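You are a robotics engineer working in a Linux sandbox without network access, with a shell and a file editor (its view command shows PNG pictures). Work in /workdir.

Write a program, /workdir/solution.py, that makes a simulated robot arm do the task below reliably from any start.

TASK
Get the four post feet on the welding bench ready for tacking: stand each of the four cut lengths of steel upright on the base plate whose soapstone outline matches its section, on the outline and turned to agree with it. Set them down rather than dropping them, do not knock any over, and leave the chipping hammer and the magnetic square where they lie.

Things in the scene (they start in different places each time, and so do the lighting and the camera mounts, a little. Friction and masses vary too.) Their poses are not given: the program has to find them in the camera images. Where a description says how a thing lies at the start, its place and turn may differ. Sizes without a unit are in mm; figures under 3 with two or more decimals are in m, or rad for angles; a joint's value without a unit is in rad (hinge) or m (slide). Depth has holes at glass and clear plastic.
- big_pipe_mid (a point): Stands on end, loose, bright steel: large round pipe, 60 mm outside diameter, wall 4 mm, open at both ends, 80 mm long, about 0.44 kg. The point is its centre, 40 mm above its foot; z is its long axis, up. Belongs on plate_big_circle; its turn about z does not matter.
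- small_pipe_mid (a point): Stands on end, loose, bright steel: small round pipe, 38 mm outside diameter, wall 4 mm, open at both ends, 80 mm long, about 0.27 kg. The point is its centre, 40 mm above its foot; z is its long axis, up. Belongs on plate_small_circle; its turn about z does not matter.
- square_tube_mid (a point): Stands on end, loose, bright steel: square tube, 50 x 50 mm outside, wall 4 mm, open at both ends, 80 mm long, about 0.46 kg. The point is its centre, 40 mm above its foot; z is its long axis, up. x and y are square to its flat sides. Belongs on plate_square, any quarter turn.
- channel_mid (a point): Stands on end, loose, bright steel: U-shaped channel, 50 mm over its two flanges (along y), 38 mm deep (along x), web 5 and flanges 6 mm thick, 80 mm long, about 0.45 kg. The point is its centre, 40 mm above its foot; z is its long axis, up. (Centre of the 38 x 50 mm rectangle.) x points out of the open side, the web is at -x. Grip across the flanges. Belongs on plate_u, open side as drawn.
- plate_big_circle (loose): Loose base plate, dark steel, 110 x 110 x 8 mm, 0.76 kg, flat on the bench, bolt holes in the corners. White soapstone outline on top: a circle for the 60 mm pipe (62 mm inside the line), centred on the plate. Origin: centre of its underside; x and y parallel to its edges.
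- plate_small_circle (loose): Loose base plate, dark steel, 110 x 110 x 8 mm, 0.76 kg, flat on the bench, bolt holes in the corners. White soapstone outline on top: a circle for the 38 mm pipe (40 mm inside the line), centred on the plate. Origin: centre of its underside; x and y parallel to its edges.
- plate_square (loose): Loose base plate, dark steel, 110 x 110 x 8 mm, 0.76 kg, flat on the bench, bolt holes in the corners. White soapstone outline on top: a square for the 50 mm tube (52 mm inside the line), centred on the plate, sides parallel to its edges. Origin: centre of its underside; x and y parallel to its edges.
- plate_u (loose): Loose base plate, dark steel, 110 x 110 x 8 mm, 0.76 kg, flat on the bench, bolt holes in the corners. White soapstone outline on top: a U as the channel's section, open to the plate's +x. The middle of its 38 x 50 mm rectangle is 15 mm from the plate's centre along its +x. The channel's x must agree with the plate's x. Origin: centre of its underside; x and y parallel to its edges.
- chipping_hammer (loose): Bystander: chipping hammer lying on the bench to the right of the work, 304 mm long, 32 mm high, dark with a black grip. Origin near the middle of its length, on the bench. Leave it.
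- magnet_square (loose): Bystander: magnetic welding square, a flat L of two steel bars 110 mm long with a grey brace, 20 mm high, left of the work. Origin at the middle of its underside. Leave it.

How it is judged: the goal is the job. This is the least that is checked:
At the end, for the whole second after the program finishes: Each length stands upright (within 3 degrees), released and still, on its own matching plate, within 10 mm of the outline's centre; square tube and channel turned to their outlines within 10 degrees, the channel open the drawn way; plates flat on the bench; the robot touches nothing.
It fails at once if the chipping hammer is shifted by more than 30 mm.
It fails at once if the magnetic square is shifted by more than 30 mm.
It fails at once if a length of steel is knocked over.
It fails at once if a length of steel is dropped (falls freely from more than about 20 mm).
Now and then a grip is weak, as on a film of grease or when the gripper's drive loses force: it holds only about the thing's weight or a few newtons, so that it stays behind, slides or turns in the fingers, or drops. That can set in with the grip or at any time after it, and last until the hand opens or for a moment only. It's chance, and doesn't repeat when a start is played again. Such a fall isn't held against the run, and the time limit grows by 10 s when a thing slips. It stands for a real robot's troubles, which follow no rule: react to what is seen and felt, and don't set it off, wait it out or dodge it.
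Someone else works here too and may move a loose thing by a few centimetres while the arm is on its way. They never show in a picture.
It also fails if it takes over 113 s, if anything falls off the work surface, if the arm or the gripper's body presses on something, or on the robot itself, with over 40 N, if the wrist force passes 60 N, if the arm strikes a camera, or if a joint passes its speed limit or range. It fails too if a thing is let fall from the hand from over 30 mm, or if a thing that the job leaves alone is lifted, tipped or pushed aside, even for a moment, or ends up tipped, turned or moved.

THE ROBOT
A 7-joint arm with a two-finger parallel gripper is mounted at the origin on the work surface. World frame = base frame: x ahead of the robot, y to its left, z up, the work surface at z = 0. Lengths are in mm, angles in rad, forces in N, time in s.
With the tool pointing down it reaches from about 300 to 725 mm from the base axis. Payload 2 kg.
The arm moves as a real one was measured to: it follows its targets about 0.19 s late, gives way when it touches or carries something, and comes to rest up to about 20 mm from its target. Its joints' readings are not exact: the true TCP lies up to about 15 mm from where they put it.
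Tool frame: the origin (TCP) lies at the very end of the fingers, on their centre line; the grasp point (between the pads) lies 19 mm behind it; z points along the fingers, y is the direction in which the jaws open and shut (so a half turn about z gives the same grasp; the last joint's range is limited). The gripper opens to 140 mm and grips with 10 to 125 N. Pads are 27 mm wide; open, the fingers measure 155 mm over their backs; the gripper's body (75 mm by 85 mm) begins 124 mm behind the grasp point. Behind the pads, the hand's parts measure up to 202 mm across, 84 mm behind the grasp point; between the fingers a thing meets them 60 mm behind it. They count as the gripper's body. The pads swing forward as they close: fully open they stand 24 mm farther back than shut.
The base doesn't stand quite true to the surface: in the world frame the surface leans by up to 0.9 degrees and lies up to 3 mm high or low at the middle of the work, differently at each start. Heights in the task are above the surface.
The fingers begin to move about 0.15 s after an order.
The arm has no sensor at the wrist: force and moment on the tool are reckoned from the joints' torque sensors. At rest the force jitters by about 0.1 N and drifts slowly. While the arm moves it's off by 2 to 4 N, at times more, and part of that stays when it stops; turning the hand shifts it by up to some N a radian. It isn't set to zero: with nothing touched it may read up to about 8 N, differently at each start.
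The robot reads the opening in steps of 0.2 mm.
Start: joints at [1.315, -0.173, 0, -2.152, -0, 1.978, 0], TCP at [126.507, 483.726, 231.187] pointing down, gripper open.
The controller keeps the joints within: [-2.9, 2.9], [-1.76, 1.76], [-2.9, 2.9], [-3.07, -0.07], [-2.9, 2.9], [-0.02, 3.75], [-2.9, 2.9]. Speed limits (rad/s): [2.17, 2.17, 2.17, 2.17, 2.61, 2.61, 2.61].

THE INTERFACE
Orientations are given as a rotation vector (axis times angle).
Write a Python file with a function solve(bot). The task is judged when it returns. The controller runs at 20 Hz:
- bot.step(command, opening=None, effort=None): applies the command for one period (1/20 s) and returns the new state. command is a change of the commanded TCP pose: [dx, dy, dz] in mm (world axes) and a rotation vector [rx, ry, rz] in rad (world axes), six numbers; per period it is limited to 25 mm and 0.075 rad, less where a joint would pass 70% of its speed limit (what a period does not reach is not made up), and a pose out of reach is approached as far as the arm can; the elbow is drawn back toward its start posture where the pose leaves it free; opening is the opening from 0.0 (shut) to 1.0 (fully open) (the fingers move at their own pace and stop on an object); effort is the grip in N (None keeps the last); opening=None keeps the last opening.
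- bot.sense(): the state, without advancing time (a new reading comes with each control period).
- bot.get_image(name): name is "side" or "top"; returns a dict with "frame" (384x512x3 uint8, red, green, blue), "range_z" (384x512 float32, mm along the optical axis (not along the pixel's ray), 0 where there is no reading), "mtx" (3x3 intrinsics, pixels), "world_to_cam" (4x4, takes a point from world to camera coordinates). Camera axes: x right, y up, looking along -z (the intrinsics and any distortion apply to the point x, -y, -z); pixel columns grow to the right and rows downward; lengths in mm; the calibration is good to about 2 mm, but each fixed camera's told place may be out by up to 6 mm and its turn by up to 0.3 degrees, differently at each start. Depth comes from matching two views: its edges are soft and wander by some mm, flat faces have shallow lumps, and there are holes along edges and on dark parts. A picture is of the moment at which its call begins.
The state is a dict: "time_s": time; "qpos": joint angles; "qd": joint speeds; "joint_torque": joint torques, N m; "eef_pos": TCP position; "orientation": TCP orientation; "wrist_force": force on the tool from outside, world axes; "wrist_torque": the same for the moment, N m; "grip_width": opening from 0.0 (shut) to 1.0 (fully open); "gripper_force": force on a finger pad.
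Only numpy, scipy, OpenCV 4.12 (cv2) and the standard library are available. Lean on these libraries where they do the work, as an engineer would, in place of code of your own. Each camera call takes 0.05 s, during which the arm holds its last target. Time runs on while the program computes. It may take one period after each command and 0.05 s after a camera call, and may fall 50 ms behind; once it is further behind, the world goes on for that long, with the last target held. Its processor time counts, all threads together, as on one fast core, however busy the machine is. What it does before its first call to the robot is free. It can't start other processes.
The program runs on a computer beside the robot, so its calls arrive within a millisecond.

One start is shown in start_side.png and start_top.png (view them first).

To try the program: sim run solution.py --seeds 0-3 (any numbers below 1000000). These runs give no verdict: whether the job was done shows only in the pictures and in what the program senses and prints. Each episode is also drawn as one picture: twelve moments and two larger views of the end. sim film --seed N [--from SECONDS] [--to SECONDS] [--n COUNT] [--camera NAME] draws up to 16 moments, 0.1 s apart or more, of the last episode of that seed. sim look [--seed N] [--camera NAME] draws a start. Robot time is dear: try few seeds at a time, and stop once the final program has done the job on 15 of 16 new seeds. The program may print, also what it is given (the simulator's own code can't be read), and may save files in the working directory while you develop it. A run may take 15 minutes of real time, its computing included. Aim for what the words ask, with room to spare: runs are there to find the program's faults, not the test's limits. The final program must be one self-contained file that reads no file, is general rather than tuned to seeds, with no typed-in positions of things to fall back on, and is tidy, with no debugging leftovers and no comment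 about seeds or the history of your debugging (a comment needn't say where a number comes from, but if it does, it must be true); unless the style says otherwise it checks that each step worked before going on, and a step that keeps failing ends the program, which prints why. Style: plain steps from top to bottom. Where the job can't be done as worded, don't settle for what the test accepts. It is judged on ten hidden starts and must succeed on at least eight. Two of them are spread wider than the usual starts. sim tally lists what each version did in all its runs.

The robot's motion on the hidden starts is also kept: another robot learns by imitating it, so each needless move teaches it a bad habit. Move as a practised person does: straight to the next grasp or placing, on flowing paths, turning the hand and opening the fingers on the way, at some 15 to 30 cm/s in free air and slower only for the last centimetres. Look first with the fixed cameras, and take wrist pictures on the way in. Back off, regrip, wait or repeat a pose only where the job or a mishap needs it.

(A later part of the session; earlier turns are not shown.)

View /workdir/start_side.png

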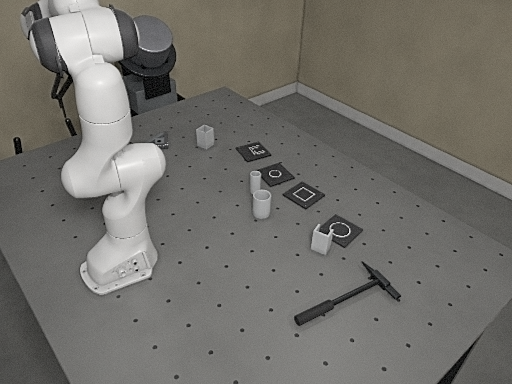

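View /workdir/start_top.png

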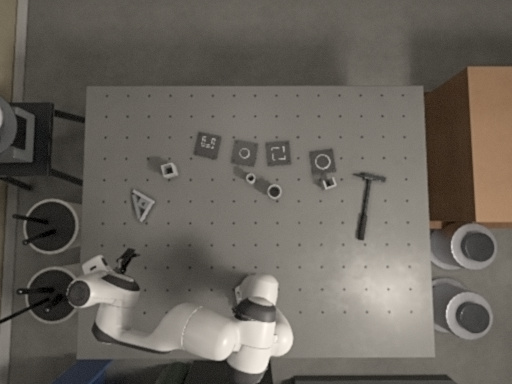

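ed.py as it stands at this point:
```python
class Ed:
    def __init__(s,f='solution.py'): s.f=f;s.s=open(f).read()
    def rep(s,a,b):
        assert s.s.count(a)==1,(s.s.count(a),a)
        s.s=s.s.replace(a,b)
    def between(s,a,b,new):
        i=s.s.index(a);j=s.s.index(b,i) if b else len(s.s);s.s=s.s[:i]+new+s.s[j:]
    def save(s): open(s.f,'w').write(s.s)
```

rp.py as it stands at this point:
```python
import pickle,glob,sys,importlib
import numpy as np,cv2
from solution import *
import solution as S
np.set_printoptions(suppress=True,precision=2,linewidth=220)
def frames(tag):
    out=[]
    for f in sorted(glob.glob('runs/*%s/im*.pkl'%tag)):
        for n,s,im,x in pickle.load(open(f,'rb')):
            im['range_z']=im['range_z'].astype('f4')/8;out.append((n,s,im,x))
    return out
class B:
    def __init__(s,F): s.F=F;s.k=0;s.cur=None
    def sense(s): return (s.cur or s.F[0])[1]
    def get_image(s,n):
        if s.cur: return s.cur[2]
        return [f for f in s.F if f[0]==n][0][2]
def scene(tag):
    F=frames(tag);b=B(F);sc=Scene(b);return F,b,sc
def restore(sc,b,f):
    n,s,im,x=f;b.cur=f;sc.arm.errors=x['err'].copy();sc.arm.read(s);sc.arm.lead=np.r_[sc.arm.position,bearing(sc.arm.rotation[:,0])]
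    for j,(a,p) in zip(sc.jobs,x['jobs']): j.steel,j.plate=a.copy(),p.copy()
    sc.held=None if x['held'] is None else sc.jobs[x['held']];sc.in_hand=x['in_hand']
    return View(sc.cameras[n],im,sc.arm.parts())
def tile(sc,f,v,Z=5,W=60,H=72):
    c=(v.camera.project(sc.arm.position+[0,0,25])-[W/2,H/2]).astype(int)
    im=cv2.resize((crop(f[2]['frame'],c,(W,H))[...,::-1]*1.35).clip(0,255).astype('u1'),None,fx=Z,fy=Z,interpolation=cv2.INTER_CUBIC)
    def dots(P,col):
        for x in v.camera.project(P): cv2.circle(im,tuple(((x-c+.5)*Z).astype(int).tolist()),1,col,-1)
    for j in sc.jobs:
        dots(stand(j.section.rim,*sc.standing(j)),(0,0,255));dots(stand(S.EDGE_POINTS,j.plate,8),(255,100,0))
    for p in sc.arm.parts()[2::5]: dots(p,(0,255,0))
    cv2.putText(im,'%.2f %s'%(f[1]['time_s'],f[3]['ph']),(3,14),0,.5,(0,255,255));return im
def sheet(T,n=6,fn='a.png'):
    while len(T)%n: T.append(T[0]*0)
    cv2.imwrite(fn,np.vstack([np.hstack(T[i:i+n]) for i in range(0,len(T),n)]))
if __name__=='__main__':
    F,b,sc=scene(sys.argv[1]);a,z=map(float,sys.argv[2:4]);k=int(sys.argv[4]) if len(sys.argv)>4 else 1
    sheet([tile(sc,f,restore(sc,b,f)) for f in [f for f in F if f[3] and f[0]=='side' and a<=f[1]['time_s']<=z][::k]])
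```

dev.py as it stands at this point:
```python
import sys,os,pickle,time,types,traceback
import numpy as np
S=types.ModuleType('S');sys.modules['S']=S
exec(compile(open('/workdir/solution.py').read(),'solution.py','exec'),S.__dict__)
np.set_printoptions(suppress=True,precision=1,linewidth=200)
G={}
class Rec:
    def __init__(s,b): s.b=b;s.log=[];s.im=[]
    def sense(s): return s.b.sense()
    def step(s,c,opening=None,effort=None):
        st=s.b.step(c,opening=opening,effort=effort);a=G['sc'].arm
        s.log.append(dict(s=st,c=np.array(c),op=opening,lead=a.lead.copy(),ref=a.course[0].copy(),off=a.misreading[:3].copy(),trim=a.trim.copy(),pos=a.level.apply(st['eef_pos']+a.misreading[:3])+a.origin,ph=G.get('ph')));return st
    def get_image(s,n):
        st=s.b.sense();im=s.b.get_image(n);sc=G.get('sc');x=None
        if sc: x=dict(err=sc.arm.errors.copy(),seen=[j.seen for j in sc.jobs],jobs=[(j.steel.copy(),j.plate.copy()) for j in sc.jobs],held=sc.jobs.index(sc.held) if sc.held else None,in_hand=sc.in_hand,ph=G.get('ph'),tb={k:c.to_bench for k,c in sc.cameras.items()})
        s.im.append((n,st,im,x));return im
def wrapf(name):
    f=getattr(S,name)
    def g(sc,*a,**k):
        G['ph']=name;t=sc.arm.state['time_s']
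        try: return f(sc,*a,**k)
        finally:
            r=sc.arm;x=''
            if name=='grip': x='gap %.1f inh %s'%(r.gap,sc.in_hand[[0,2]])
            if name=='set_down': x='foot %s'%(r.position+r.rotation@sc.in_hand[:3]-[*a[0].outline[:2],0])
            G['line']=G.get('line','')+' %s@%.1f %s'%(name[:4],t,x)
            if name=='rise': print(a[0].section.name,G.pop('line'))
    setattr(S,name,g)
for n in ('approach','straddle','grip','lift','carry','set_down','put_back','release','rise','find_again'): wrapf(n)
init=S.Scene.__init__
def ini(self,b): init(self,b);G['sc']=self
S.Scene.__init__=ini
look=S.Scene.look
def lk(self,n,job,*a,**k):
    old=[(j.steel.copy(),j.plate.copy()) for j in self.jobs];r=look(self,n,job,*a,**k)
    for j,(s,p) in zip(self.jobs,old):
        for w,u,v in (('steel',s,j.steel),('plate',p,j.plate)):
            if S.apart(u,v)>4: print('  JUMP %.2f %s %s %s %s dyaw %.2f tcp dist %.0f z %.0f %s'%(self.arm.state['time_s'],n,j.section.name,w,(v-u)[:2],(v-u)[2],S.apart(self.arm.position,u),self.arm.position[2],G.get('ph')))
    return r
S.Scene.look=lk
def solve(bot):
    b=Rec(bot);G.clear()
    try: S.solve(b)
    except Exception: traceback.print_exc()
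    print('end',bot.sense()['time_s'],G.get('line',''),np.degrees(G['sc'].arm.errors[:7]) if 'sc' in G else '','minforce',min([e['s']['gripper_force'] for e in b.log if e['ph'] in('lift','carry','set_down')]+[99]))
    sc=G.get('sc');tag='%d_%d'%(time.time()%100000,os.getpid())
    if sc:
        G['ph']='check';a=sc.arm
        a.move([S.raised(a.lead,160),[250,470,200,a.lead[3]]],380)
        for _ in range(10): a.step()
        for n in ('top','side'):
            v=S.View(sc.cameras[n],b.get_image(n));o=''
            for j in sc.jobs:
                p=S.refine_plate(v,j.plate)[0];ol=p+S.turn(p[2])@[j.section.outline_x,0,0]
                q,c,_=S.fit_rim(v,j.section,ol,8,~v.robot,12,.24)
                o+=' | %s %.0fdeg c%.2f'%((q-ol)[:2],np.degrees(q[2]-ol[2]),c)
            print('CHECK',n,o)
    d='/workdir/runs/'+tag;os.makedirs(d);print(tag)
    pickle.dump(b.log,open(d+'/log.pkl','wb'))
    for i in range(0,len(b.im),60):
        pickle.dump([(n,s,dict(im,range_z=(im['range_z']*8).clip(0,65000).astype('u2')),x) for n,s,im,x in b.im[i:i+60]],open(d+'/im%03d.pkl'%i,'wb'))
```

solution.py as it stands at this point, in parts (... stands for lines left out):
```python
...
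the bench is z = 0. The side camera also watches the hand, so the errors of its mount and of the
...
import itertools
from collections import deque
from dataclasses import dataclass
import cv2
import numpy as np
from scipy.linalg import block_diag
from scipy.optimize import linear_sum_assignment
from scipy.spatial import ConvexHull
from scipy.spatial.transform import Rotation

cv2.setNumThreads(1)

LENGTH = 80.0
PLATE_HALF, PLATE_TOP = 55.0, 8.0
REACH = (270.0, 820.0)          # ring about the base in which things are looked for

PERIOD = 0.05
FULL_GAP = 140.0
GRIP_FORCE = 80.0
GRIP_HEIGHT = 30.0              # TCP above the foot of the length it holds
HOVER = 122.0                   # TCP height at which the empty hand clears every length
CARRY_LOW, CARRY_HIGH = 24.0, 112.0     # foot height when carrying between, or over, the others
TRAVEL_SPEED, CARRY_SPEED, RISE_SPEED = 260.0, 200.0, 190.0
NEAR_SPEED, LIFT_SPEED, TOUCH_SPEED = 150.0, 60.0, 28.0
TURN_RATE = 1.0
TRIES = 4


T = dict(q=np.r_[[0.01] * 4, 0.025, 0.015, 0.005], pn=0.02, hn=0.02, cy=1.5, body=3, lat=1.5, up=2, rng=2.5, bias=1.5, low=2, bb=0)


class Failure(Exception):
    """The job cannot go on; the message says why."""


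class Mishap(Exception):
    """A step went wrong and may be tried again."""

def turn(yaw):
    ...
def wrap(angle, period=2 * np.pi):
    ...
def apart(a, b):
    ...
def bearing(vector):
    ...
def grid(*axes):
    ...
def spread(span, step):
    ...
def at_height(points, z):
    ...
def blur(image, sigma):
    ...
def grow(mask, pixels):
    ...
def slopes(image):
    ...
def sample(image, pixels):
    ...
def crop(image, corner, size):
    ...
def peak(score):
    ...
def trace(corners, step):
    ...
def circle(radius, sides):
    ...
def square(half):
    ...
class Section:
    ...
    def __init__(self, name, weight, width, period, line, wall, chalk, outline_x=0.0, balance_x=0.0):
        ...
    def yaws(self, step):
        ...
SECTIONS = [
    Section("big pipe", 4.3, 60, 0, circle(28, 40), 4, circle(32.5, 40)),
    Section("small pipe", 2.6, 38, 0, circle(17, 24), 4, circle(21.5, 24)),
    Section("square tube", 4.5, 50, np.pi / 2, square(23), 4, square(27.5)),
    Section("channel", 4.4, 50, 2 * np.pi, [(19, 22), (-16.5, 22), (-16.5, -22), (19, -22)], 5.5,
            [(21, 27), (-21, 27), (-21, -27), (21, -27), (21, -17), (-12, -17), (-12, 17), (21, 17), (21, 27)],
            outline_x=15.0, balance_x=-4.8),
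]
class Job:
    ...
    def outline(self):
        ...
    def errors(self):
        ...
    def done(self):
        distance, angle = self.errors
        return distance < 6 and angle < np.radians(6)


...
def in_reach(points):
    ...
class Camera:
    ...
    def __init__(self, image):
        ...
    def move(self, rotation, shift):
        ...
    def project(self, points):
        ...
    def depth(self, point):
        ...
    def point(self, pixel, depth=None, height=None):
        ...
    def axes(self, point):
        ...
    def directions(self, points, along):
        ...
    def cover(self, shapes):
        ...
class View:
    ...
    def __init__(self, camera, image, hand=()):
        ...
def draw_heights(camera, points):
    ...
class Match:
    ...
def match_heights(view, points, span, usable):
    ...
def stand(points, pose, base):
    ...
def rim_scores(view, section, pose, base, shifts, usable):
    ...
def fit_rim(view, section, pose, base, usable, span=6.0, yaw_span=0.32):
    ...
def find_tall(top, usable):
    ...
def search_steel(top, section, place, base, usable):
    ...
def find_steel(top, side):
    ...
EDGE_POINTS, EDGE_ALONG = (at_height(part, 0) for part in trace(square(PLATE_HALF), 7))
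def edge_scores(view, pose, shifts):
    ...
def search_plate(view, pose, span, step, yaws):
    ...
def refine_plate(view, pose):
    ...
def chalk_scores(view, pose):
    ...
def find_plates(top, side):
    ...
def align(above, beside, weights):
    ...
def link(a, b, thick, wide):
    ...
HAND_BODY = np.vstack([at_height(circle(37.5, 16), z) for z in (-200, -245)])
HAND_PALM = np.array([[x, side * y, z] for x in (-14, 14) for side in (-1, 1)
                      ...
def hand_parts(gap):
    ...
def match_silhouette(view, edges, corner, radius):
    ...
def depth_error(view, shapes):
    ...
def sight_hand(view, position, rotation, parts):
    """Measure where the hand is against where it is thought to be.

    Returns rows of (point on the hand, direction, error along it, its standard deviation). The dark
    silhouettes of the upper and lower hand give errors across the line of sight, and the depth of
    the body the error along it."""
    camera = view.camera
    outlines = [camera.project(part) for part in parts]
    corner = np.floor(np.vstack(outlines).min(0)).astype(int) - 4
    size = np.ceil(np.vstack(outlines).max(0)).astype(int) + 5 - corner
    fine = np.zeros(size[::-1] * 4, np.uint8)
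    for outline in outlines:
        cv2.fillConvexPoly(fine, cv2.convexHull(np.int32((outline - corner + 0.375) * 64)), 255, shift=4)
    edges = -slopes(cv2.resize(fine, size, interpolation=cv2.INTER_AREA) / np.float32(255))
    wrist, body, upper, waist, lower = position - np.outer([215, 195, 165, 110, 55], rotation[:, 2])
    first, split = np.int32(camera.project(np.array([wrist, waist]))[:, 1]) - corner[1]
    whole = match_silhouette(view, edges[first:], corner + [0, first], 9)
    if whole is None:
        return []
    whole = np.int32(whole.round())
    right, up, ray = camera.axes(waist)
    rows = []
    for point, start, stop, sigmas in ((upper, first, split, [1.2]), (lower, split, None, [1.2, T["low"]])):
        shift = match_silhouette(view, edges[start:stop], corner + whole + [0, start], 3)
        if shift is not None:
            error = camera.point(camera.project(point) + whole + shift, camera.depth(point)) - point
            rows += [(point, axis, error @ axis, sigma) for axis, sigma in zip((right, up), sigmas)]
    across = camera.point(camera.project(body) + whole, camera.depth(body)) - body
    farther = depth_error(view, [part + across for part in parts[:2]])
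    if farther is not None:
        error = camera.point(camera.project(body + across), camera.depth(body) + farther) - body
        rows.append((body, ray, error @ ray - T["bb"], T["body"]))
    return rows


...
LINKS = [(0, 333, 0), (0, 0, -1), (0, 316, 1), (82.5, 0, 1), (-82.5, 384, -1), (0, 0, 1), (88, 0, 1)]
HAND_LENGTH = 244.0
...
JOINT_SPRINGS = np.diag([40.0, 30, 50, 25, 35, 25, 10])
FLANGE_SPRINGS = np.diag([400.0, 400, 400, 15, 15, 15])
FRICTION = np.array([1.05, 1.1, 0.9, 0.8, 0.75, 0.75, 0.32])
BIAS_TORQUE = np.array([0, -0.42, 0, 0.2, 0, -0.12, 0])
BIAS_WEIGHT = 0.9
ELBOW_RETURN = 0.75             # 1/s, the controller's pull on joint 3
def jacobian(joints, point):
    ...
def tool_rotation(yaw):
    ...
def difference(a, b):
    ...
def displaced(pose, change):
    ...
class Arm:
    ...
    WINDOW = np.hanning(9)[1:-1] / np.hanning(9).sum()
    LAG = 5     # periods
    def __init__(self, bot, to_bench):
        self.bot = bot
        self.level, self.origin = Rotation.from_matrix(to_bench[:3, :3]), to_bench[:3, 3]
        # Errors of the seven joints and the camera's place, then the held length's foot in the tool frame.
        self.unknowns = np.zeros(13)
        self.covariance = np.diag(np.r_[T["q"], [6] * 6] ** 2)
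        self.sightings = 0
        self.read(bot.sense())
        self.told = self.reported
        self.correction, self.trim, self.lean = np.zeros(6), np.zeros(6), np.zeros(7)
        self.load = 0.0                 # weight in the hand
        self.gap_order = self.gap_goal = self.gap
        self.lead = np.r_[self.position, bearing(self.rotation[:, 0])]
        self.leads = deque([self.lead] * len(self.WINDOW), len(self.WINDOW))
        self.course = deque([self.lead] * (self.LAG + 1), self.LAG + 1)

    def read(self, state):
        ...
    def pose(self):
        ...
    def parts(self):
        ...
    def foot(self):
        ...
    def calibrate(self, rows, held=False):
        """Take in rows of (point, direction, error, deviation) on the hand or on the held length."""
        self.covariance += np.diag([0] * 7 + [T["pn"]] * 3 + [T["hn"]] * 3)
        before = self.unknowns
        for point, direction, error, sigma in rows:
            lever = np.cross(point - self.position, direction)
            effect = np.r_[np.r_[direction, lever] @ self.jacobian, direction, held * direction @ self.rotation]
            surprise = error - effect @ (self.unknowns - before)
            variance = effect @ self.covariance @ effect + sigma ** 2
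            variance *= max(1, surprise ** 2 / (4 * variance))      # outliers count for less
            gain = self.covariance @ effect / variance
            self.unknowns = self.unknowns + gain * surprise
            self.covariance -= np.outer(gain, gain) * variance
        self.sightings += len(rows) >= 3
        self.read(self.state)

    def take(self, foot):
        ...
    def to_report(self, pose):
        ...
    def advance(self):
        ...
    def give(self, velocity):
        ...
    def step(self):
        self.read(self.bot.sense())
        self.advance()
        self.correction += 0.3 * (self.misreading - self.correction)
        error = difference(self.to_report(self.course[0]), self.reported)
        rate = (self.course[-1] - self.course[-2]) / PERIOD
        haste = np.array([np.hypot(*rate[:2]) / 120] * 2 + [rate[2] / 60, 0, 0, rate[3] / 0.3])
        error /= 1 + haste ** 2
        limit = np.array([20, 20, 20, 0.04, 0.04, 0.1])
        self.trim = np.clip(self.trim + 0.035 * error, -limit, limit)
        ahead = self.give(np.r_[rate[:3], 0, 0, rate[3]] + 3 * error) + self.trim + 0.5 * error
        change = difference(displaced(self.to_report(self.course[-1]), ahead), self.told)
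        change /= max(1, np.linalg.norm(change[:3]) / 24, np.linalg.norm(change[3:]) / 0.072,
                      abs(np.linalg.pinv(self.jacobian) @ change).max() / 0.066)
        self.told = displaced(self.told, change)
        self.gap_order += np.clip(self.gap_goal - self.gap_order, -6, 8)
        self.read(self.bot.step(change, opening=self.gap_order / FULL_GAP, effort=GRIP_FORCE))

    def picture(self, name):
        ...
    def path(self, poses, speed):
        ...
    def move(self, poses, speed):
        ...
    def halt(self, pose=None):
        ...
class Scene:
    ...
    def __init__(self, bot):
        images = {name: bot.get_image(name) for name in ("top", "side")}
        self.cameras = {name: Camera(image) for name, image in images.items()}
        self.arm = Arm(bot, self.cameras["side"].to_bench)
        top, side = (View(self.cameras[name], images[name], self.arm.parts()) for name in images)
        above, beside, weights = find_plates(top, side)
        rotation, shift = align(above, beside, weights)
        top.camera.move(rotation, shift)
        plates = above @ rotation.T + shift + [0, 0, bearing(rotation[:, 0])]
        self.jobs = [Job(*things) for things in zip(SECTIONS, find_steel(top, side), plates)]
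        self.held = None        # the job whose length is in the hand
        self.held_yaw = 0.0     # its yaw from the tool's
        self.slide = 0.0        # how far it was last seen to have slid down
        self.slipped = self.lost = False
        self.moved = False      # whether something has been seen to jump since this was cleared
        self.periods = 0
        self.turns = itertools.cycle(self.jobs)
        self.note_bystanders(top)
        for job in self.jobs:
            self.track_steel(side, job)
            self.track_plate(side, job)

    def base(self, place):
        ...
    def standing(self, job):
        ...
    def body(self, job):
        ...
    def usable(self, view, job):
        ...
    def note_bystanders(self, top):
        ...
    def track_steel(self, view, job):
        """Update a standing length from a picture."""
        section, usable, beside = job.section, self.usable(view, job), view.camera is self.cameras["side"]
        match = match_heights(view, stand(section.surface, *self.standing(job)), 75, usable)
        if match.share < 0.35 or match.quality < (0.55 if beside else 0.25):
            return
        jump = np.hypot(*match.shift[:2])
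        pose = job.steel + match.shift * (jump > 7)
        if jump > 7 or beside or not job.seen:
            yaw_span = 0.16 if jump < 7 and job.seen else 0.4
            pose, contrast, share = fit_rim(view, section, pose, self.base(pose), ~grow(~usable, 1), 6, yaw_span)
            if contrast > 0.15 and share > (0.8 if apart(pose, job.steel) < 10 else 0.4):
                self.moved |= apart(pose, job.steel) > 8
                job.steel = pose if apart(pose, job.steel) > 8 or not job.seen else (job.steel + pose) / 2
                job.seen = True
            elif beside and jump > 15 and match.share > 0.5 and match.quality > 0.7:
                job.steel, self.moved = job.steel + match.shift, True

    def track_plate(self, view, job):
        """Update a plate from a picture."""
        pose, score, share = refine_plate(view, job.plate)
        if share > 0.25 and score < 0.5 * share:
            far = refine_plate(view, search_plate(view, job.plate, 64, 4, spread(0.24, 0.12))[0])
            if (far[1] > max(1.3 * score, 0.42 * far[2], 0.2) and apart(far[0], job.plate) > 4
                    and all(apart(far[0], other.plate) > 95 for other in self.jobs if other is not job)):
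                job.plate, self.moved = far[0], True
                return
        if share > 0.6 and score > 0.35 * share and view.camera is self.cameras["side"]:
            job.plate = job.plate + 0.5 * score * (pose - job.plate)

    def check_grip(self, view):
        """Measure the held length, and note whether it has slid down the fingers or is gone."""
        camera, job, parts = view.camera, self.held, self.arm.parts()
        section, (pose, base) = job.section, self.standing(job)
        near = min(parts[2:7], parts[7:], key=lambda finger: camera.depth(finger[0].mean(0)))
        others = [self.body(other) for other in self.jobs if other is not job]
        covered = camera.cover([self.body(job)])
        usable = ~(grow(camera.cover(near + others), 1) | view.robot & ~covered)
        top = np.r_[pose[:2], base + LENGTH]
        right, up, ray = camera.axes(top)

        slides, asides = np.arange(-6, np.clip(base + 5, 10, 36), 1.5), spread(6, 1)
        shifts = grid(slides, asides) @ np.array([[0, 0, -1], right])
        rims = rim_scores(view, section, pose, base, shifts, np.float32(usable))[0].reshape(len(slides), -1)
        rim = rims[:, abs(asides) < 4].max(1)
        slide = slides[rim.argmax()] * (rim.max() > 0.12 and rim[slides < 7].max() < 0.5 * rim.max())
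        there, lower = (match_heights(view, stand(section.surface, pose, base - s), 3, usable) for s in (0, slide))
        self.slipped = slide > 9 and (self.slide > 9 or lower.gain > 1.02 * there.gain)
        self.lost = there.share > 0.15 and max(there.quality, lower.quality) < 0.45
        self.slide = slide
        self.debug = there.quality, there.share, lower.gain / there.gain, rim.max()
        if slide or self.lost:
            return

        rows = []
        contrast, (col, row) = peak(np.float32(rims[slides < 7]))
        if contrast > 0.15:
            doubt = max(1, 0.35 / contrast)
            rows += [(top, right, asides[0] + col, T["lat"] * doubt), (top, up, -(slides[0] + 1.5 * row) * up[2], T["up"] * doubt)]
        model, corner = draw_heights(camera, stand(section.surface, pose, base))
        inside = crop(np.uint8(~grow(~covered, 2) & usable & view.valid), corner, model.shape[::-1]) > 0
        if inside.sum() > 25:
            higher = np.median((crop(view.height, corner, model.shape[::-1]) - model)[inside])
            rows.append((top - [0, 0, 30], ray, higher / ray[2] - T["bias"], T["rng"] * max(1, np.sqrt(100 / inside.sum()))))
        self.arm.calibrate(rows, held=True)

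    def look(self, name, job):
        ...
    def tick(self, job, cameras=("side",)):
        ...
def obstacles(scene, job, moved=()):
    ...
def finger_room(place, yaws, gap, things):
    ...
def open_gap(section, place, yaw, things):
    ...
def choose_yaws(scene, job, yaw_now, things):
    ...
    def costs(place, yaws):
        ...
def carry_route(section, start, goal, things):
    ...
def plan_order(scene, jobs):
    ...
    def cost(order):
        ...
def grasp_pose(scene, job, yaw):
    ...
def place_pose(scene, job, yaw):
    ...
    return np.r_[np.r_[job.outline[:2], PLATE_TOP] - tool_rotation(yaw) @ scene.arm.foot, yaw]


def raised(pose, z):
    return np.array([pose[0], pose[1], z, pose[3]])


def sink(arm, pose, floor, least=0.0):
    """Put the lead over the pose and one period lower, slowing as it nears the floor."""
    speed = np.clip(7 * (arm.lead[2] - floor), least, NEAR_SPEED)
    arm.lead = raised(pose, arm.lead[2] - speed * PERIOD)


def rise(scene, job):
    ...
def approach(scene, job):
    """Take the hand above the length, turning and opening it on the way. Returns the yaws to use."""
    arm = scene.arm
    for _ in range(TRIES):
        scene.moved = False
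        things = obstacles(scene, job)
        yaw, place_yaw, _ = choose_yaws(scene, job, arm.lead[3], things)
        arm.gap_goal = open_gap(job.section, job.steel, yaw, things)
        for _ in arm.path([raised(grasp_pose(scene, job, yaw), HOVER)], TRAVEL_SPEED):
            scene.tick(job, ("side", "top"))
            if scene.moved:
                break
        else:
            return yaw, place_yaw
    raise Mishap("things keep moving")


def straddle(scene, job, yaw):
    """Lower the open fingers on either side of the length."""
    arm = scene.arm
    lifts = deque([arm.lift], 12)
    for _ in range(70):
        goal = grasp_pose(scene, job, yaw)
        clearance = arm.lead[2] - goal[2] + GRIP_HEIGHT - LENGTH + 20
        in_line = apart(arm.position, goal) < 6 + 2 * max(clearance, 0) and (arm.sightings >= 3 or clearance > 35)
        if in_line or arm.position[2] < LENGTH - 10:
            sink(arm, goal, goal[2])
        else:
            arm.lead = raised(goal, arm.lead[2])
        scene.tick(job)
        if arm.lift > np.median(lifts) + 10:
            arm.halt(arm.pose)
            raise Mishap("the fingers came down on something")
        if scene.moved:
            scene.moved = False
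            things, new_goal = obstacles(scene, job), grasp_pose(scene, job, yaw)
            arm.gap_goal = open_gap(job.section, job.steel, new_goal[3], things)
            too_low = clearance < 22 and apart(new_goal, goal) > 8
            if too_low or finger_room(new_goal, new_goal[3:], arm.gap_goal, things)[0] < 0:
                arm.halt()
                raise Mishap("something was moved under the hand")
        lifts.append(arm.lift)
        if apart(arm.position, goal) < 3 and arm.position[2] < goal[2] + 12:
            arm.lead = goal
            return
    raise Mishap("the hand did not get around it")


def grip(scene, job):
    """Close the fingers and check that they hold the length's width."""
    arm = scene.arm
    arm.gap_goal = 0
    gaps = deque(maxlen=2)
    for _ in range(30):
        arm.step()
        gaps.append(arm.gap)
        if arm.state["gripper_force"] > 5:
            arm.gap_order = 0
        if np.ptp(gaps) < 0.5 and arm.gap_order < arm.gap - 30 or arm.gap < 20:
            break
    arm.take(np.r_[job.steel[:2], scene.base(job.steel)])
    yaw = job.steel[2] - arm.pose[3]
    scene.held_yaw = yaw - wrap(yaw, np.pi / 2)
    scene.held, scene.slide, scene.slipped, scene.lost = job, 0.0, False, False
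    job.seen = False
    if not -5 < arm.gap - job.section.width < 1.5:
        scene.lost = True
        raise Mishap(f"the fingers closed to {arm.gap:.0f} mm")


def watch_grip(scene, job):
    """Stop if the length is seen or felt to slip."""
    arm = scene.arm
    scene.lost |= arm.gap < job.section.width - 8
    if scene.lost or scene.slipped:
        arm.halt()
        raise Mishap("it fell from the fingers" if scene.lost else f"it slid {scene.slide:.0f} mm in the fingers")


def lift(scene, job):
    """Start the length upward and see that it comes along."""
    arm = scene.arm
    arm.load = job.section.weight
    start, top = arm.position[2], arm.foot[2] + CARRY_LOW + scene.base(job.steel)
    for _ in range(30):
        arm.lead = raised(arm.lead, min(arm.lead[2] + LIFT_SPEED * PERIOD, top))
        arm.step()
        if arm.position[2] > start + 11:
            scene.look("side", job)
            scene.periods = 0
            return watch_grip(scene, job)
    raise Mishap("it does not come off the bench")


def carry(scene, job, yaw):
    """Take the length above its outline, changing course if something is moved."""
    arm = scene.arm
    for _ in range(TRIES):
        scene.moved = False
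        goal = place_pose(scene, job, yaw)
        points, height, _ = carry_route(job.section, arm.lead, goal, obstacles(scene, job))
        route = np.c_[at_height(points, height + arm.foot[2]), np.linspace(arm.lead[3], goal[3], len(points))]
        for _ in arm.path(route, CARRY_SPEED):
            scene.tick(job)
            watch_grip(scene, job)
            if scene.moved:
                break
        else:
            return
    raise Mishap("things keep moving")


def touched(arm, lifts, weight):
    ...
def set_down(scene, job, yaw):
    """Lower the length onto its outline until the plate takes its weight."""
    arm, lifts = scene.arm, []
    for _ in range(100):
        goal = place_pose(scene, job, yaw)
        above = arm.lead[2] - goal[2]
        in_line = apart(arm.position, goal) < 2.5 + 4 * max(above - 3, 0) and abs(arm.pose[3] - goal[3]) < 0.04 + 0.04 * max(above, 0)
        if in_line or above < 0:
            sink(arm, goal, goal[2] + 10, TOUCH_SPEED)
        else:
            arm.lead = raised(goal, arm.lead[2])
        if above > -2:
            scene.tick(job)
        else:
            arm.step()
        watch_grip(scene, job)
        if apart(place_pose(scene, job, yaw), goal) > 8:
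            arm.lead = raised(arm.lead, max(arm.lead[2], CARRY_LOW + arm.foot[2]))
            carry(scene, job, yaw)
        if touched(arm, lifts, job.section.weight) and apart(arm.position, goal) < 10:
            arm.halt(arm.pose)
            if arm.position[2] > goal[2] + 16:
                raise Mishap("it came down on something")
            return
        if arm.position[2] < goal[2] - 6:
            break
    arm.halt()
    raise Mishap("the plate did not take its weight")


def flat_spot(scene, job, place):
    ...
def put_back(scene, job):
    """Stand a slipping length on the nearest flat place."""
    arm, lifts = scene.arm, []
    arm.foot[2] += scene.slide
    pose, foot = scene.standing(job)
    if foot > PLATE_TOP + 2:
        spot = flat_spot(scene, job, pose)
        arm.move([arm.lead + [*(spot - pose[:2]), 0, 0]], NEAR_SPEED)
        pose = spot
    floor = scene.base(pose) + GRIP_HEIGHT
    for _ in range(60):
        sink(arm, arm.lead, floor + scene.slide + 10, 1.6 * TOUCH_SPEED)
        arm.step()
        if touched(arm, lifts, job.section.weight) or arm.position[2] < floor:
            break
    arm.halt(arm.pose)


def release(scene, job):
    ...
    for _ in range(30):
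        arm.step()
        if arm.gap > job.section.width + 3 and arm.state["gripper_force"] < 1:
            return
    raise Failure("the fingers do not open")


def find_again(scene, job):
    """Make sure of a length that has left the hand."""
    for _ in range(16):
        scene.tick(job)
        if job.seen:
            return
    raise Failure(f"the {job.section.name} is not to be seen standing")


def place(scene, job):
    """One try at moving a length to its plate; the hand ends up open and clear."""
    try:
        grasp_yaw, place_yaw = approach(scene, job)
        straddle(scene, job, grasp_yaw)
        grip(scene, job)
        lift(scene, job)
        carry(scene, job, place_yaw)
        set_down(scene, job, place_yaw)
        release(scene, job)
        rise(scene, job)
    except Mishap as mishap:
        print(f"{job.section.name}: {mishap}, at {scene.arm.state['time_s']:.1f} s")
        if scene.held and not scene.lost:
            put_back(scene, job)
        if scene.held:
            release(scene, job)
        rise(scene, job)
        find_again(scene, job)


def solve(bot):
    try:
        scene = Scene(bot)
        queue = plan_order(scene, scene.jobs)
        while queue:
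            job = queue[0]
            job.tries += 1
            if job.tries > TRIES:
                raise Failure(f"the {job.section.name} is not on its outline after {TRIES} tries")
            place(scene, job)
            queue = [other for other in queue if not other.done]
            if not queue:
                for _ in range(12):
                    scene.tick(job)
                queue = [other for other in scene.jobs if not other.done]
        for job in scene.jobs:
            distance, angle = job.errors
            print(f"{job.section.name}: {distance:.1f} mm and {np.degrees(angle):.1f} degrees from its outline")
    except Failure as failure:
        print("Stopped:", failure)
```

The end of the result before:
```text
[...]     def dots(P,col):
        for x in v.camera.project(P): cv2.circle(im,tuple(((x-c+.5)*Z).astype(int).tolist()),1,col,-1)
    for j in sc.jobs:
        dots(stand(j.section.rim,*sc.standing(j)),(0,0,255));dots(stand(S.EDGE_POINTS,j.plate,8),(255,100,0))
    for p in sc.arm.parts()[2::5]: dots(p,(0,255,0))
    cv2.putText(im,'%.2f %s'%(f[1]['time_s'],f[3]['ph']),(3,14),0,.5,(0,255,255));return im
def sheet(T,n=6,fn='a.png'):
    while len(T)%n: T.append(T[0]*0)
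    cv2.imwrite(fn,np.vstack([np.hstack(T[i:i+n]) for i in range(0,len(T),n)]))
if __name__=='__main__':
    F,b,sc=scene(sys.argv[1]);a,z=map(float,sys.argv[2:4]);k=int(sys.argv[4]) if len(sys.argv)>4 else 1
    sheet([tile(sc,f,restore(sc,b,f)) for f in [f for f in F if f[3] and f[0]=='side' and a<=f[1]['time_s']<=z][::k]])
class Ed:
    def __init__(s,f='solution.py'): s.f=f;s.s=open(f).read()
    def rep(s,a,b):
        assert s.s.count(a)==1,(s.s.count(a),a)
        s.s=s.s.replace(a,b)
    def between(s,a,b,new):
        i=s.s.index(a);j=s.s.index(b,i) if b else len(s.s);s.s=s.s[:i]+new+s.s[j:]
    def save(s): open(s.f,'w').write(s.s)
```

```bash
cd /workdir && cp solution.py old3.py && cat > e1.py <<'EOF'
from ed import Ed
e=Ed()
e.between('T = dict(q=','class Failure','')
e.rep('[1.2, T["low"]]','[1.2, 3.0]')
e.rep('error @ ray - T["bb"], T["body"]','error @ ray, 4.5')
e.rep('np.diag(np.r_[T["q"], [6] * 6] ** 2)','np.diag(np.r_[[0.01] * 4, 0.025, 0.015, 0.005, [6] * 6] ** 2)')
e.rep('[T["pn"]] * 3 + [T["hn"]] * 3','[0.01] * 3 + [0.005] * 3')
e.rep('T["cy"]','1.5')
e.rep('''            rows += [(top, right, asides[0] + col, T["lat"] * doubt), (top, up, -(slides[0] + 1.5 * row) * up[2], T["up"] * doubt)]
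''','''            rows.append((top, right, asides[0] + col, 1.5 * doubt))
            rows.append((top, up, -(slides[0] + 1.5 * row) * up[2], 2 * doubt))
''')
e.rep('''            rows.append((top - [0, 0, 30], ray, higher / ray[2] - T["bias"], T["rng"] * max(1, np.sqrt(100 / inside.sum()))))
''','''            doubt = max(1, np.sqrt(100 / inside.sum()))
            rows.append((top - [0, 0, 30], ray, higher / ray[2] - STEEL_DEPTH_BIAS, 2.5 * doubt))
''')
e.rep('''REACH = (270.0, 820.0)          # ring about the base in which things are looked for
''','''REACH = (270.0, 820.0)          # ring about the base in which things are looked for
STEEL_DEPTH_BIAS = 2.7          # the side camera's depth reads this much too far on a held length
''')
e.between('        self.slipped = slide > 9 and','        rows = []\n        contrast','''        self.lost = there.share > 0.15 and max(there.quality, lower.quality) < 0.45
        amiss = slide > 9 or there.share > 0.5 and there.quality < 0.75
        self.alarms, self.slide = (self.alarms + 1) * amiss, slide
        if amiss:
            self.periods = -2       # look again after one period
        if amiss or slide or self.lost:
            return

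''')
e.rep('''        self.slipped = self.lost = False
''','''        self.alarms = 0         # pictures in a row that show it out of place in the hand
        self.lost = False       # whether it has left the fingers
''')
e.rep('scene.held, scene.slide, scene.slipped, scene.lost = job, 0.0, False, False','scene.held, scene.slide, scene.alarms, scene.lost = job, 0.0, 0, False')
e.rep('if not -5 < arm.gap','if not -7 < arm.gap')
e.between('def watch_grip','def carry(','''def watch_grip(scene, job):
    """Stop if the length is seen or felt to slip."""
    arm = scene.arm
    scene.lost |= arm.gap < job.section.width - 10
    squeeze = max(arm.squeezes) / GRIP_FORCE
    if scene.lost or squeeze < 0.3 or scene.alarms >= (1 if squeeze < 0.8 else 2):
        arm.halt()
        raise Mishap("it fell from the fingers" if scene.lost else "it is slipping in the fingers")


def lift(scene, job):
    """Start the length upward and see that it comes along."""
    arm = scene.arm
    arm.load = job.section.weight
    start, top = arm.position[2], arm.foot[2] + CARRY_LOW + scene.base(job.steel)
    for _ in range(30):
        arm.lead = raised(arm.lead, min(arm.lead[2] + LIFT_SPEED * PERIOD, top))
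        arm.step()
        if arm.position[2] > start + 11:
            scene.periods = 0
            scene.look("side", job)
            watch_grip(scene, job)
            if not scene.alarms:
                return
    raise Mishap("it does not come off the bench")


''')
e.rep('''        self.read(self.bot.step(change, opening=self.gap_order / FULL_GAP, effort=GRIP_FORCE))
''','''        self.read(self.bot.step(change, opening=self.gap_order / FULL_GAP, effort=GRIP_FORCE))
        self.squeezes.append(self.state["gripper_force"])
''')
e.rep('''        self.gap_order = self.gap_goal = self.gap
''','''        self.gap_order = self.gap_goal = self.gap
        self.squeezes = deque(maxlen=2)
''')
e.between('        jump = np.hypot(*match.shift','    def track_plate','''        jump = np.hypot(*match.shift[:2])
        jumped = jump > (7 if beside else 12)
        if beside or jumped:
            pose = job.steel + match.shift * jumped
            pose, contrast, share = fit_rim(view, section, pose, self.base(pose), ~grow(~usable, 1),
                                            yaw_span=0.4 if jumped else 0.16)
            if jumped and apart(pose, job.steel) > 8 and contrast > 0.15 and share > 0.4:
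                job.steel, self.moved = pose, True
            elif beside and contrast > 0.35 and share > 0.8:
                job.steel = (job.steel + pose) / 2 if job.seen else pose
            elif beside and jump > 15 and match.share > 0.5 and match.quality > 0.7:
                job.steel, self.moved = job.steel + match.shift, True
            elif jumped:
                return
        job.seen = True

    def search_for(self, job):
        """Look for a length all over the bench with the top camera."""
        view = View(self.cameras["top"], self.arm.picture("top"), self.arm.parts())
        usable = self.usable(view, job)
        places = [blob.mean(0) for blob in find_tall(view, usable)]
        for place in sorted(places, key=lambda place: apart(place, job.steel))[:3]:
            pose, match = search_steel(view, job.section, place, self.base(place), usable)
            pose, contrast, _ = fit_rim(view, job.section, pose, self.base(pose), usable)
            if match.share > 0.5 and match.quality > 0.25 and contrast > 0.15:
                job.steel, job.seen = pose, True
                return

''')
e.rep('distance < 6 and angle < np.radians(6)','distance < 7 and angle < np.radians(7)')
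e.rep('''    lifts = deque([arm.lift], 12)
''','''    lifts, tolerance = deque([arm.lift], 12), 3.0
''')
e.rep('''        if apart(arm.position, goal) < 3 and arm.position[2] < goal[2] + 12:
            arm.lead = goal
            return
''','''        if arm.position[2] < goal[2] + 12:
            if apart(arm.position, goal) < tolerance:
                arm.lead = goal
                return
            tolerance = min(tolerance + 0.5, 7)
''')
e.rep('''def sink(arm''','''def flight(start, goal):
    """A straight line of poses, bowed where it would come too near the robot's base."""
    poses = np.linspace(start, goal, 12)
    radii = np.hypot(poses[:, 0], poses[:, 1])
    poses[:, :2] *= np.maximum(1, min(340, radii[0], radii[-1]) / radii)[:, None]
    return poses


def sink(arm''')
e.rep('arm.path([raised(grasp_pose(scene, job, yaw), HOVER)], TRAVEL_SPEED)','arm.path(flight(arm.lead, raised(grasp_pose(scene, job, yaw), HOVER)), TRAVEL_SPEED)')
e.rep('''        in_line = apart(arm.position, goal) < 2.5 + 4 * max(above - 3, 0) and abs(arm.pose[3] - goal[3]) < 0.04 + 0.04 * max(above, 0)
        if in_line or above < 0:
''','''        in_line = apart(arm.position, goal) < 2.5 + 4 * max(above - 3, 0)
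        in_turn = abs(arm.pose[3] - goal[3]) < 0.04 + 0.04 * max(above, 0)
        if in_line and in_turn or above < 0:
''')
e.rep('''    if foot > PLATE_TOP + 2:
''','''    if foot > PLATE_TOP + 2 and apart(pose, job.steel) > 8:
''')
e.between('def find_again','def place(','''def confirm(scene, job):
    """See that a length that has left the hand stands, swinging the arm out of the way if need be."""
    arm = scene.arm
    for _ in range(16):
        if job.seen:
            return
        scene.tick(job)
    swing = -0.7 if bearing(arm.lead) > 0.5 else 0.7
    arm.move(flight(arm.lead, np.r_[turn(swing) @ arm.lead[:3], arm.lead[3] + swing]), TRAVEL_SPEED)
    for _ in range(10):
        arm.step()
    scene.search_for(job)
    if not job.seen:
        raise Failure(f"the {job.section.name} is not to be seen standing")


''')
e.rep('        find_again(scene, job)','        confirm(scene, job)')
e.between('            if not queue:','        for job in scene.jobs:\n            distance','''            if not queue:
                for _ in range(12):
                    scene.tick(job)
                for other in scene.jobs:
                    confirm(scene, other)
                queue = [other for other in scene.jobs if not other.done]
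''')
e.save()
d=Ed('dev.py')
d.s=d.s.replace('arm.errors','arm.unknowns').replace('in_hand=sc.in_hand','in_hand=np.r_[sc.arm.foot,sc.held_yaw]').replace('sc.in_hand[[0,2]]','r.foot[[0,2]]').replace('sc.in_hand[:3]','r.foot').replace("'find_again'","'confirm'")
d.save()
r=Ed('rp.py')
r.s=r.s.replace("sc.arm.errors=x['err'].copy()","sc.arm.unknowns=np.r_[x['err'][:10],x['in_hand'][:3] if x['in_hand'] is not None else np.zeros(3)]").replace("sc.in_hand=x['in_hand']","sc.held_yaw=x['in_hand'][3] if x['in_hand'] is not None else 0")
r.save()
EOF
python3 e1.py && grep -n 'T\["\|debug\|slipped' solution.py; cat kf.py; ls runs
```

```text
from rp import *
import os
from multiprocessing import Pool
def run(a):
    tag,t=a;S.T.update(t)
    F,b,sc=scene(tag);a=sc.arm;L=pickle.load(open('runs/%s/log.pkl'%tag,'rb'))
    ev=[(e['s'],e['ph']) for e,n in zip(L,L[1:]) if e['ph']!=n['ph'] and e['ph'] in('grip','set_down')];out=[];dbg=[];pend=[]
    for f in F:
        if not f[3] or f[0]!='side': continue
        n,s,im,x=f
        while ev and ev[0][0]['time_s']<=s['time_s']:
            st,ph=ev.pop(0);a.read(st)
            if ph=='grip':
                if x['held'] is None: continue
                j=sc.jobs[x['held']];a.take(np.r_[j.steel[:2],sc.base(j.steel)]);sc.held_yaw=x['in_hand'][3];pend=[p for p in pend if p[0] is not j];sc.slide=0
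            else: p=(j,a.position+a.rotation@a.foot,[],bearing(a.rotation[:,0])+sc.held_yaw);out.append(p);pend.append(p)
        a.read(s);a.lead[3]=bearing(a.rotation[:,0])
        for jj,(p,q) in zip(sc.jobs,x['jobs']): jj.steel,jj.plate=p.copy(),q.copy()
        sc.held=None if x['held'] is None else sc.jobs[x['held']]
        v=View(sc.cameras[n],im,a.parts())
        if x['ph']!='check': a.calibrate(sight_hand(v,a.position,a.rotation,a.parts()))
        if sc.held:
            sc.check_grip(v)
            if sc.slide or sc.lost or sc.debug[0]<.84: dbg.append((tag,round(s['time_s'],1),sc.slide,sc.slipped,sc.lost,np.round(sc.debug,2)))
        for jj,foot,tr,yaw in pend:
            if len(tr)<6 or x['ph']=='check':
                q,c,sh=fit_rim(v,jj.section,np.r_[foot[:2],yaw],8,~grow(~sc.usable(v,jj),1),9,.16)
                if c>.5 and sh>.85: tr.append(q)
    R=[]
    for j,foot,tr,yaw in out:
        if not tr: continue
        r,u,ray=sc.cameras['side'].axes(foot);d=np.median(tr,0)[:2]-foot[:2]
        R.append([d@r[:2],d@[-r[1],r[0]],foot[2]-8,SECTIONS.index(j.section),foot[1]])
    return R,dbg
if __name__=='__main__':
    tags=sorted(os.listdir('runs'));base=dict(S.T)
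    with Pool(4) as P:
      for i,v in enumerate(eval(sys.argv[1])):
        o=P.map(run,[(t,{**base,**v}) for t in tags]);R=np.vstack([x[0] for x in o])
        print(v,len(R),'mean',R[:,:3].mean(0),'std',R[:,:3].std(0),'worst',np.sort(np.hypot(*R[:,:2].T))[-4:],flush=True)
        if i==0:
            for x in o:
                for d in x[1]: print(*d)
            for k in range(4): print(SECTIONS[k].name,R[R[:,3]==k][:,:3].mean(0),R[R[:,3]==k][:,:3].std(0))
            print('slope y',np.polyfit(R[:,4]/300,R[:,:3],1)[0])
14193_28131
14195_28137
14213_28136
14215_28138
14430_23585
14435_23592
14438_23587
14445_23589
14564_10218
14570_10883
14571_9719
14598_12629
```

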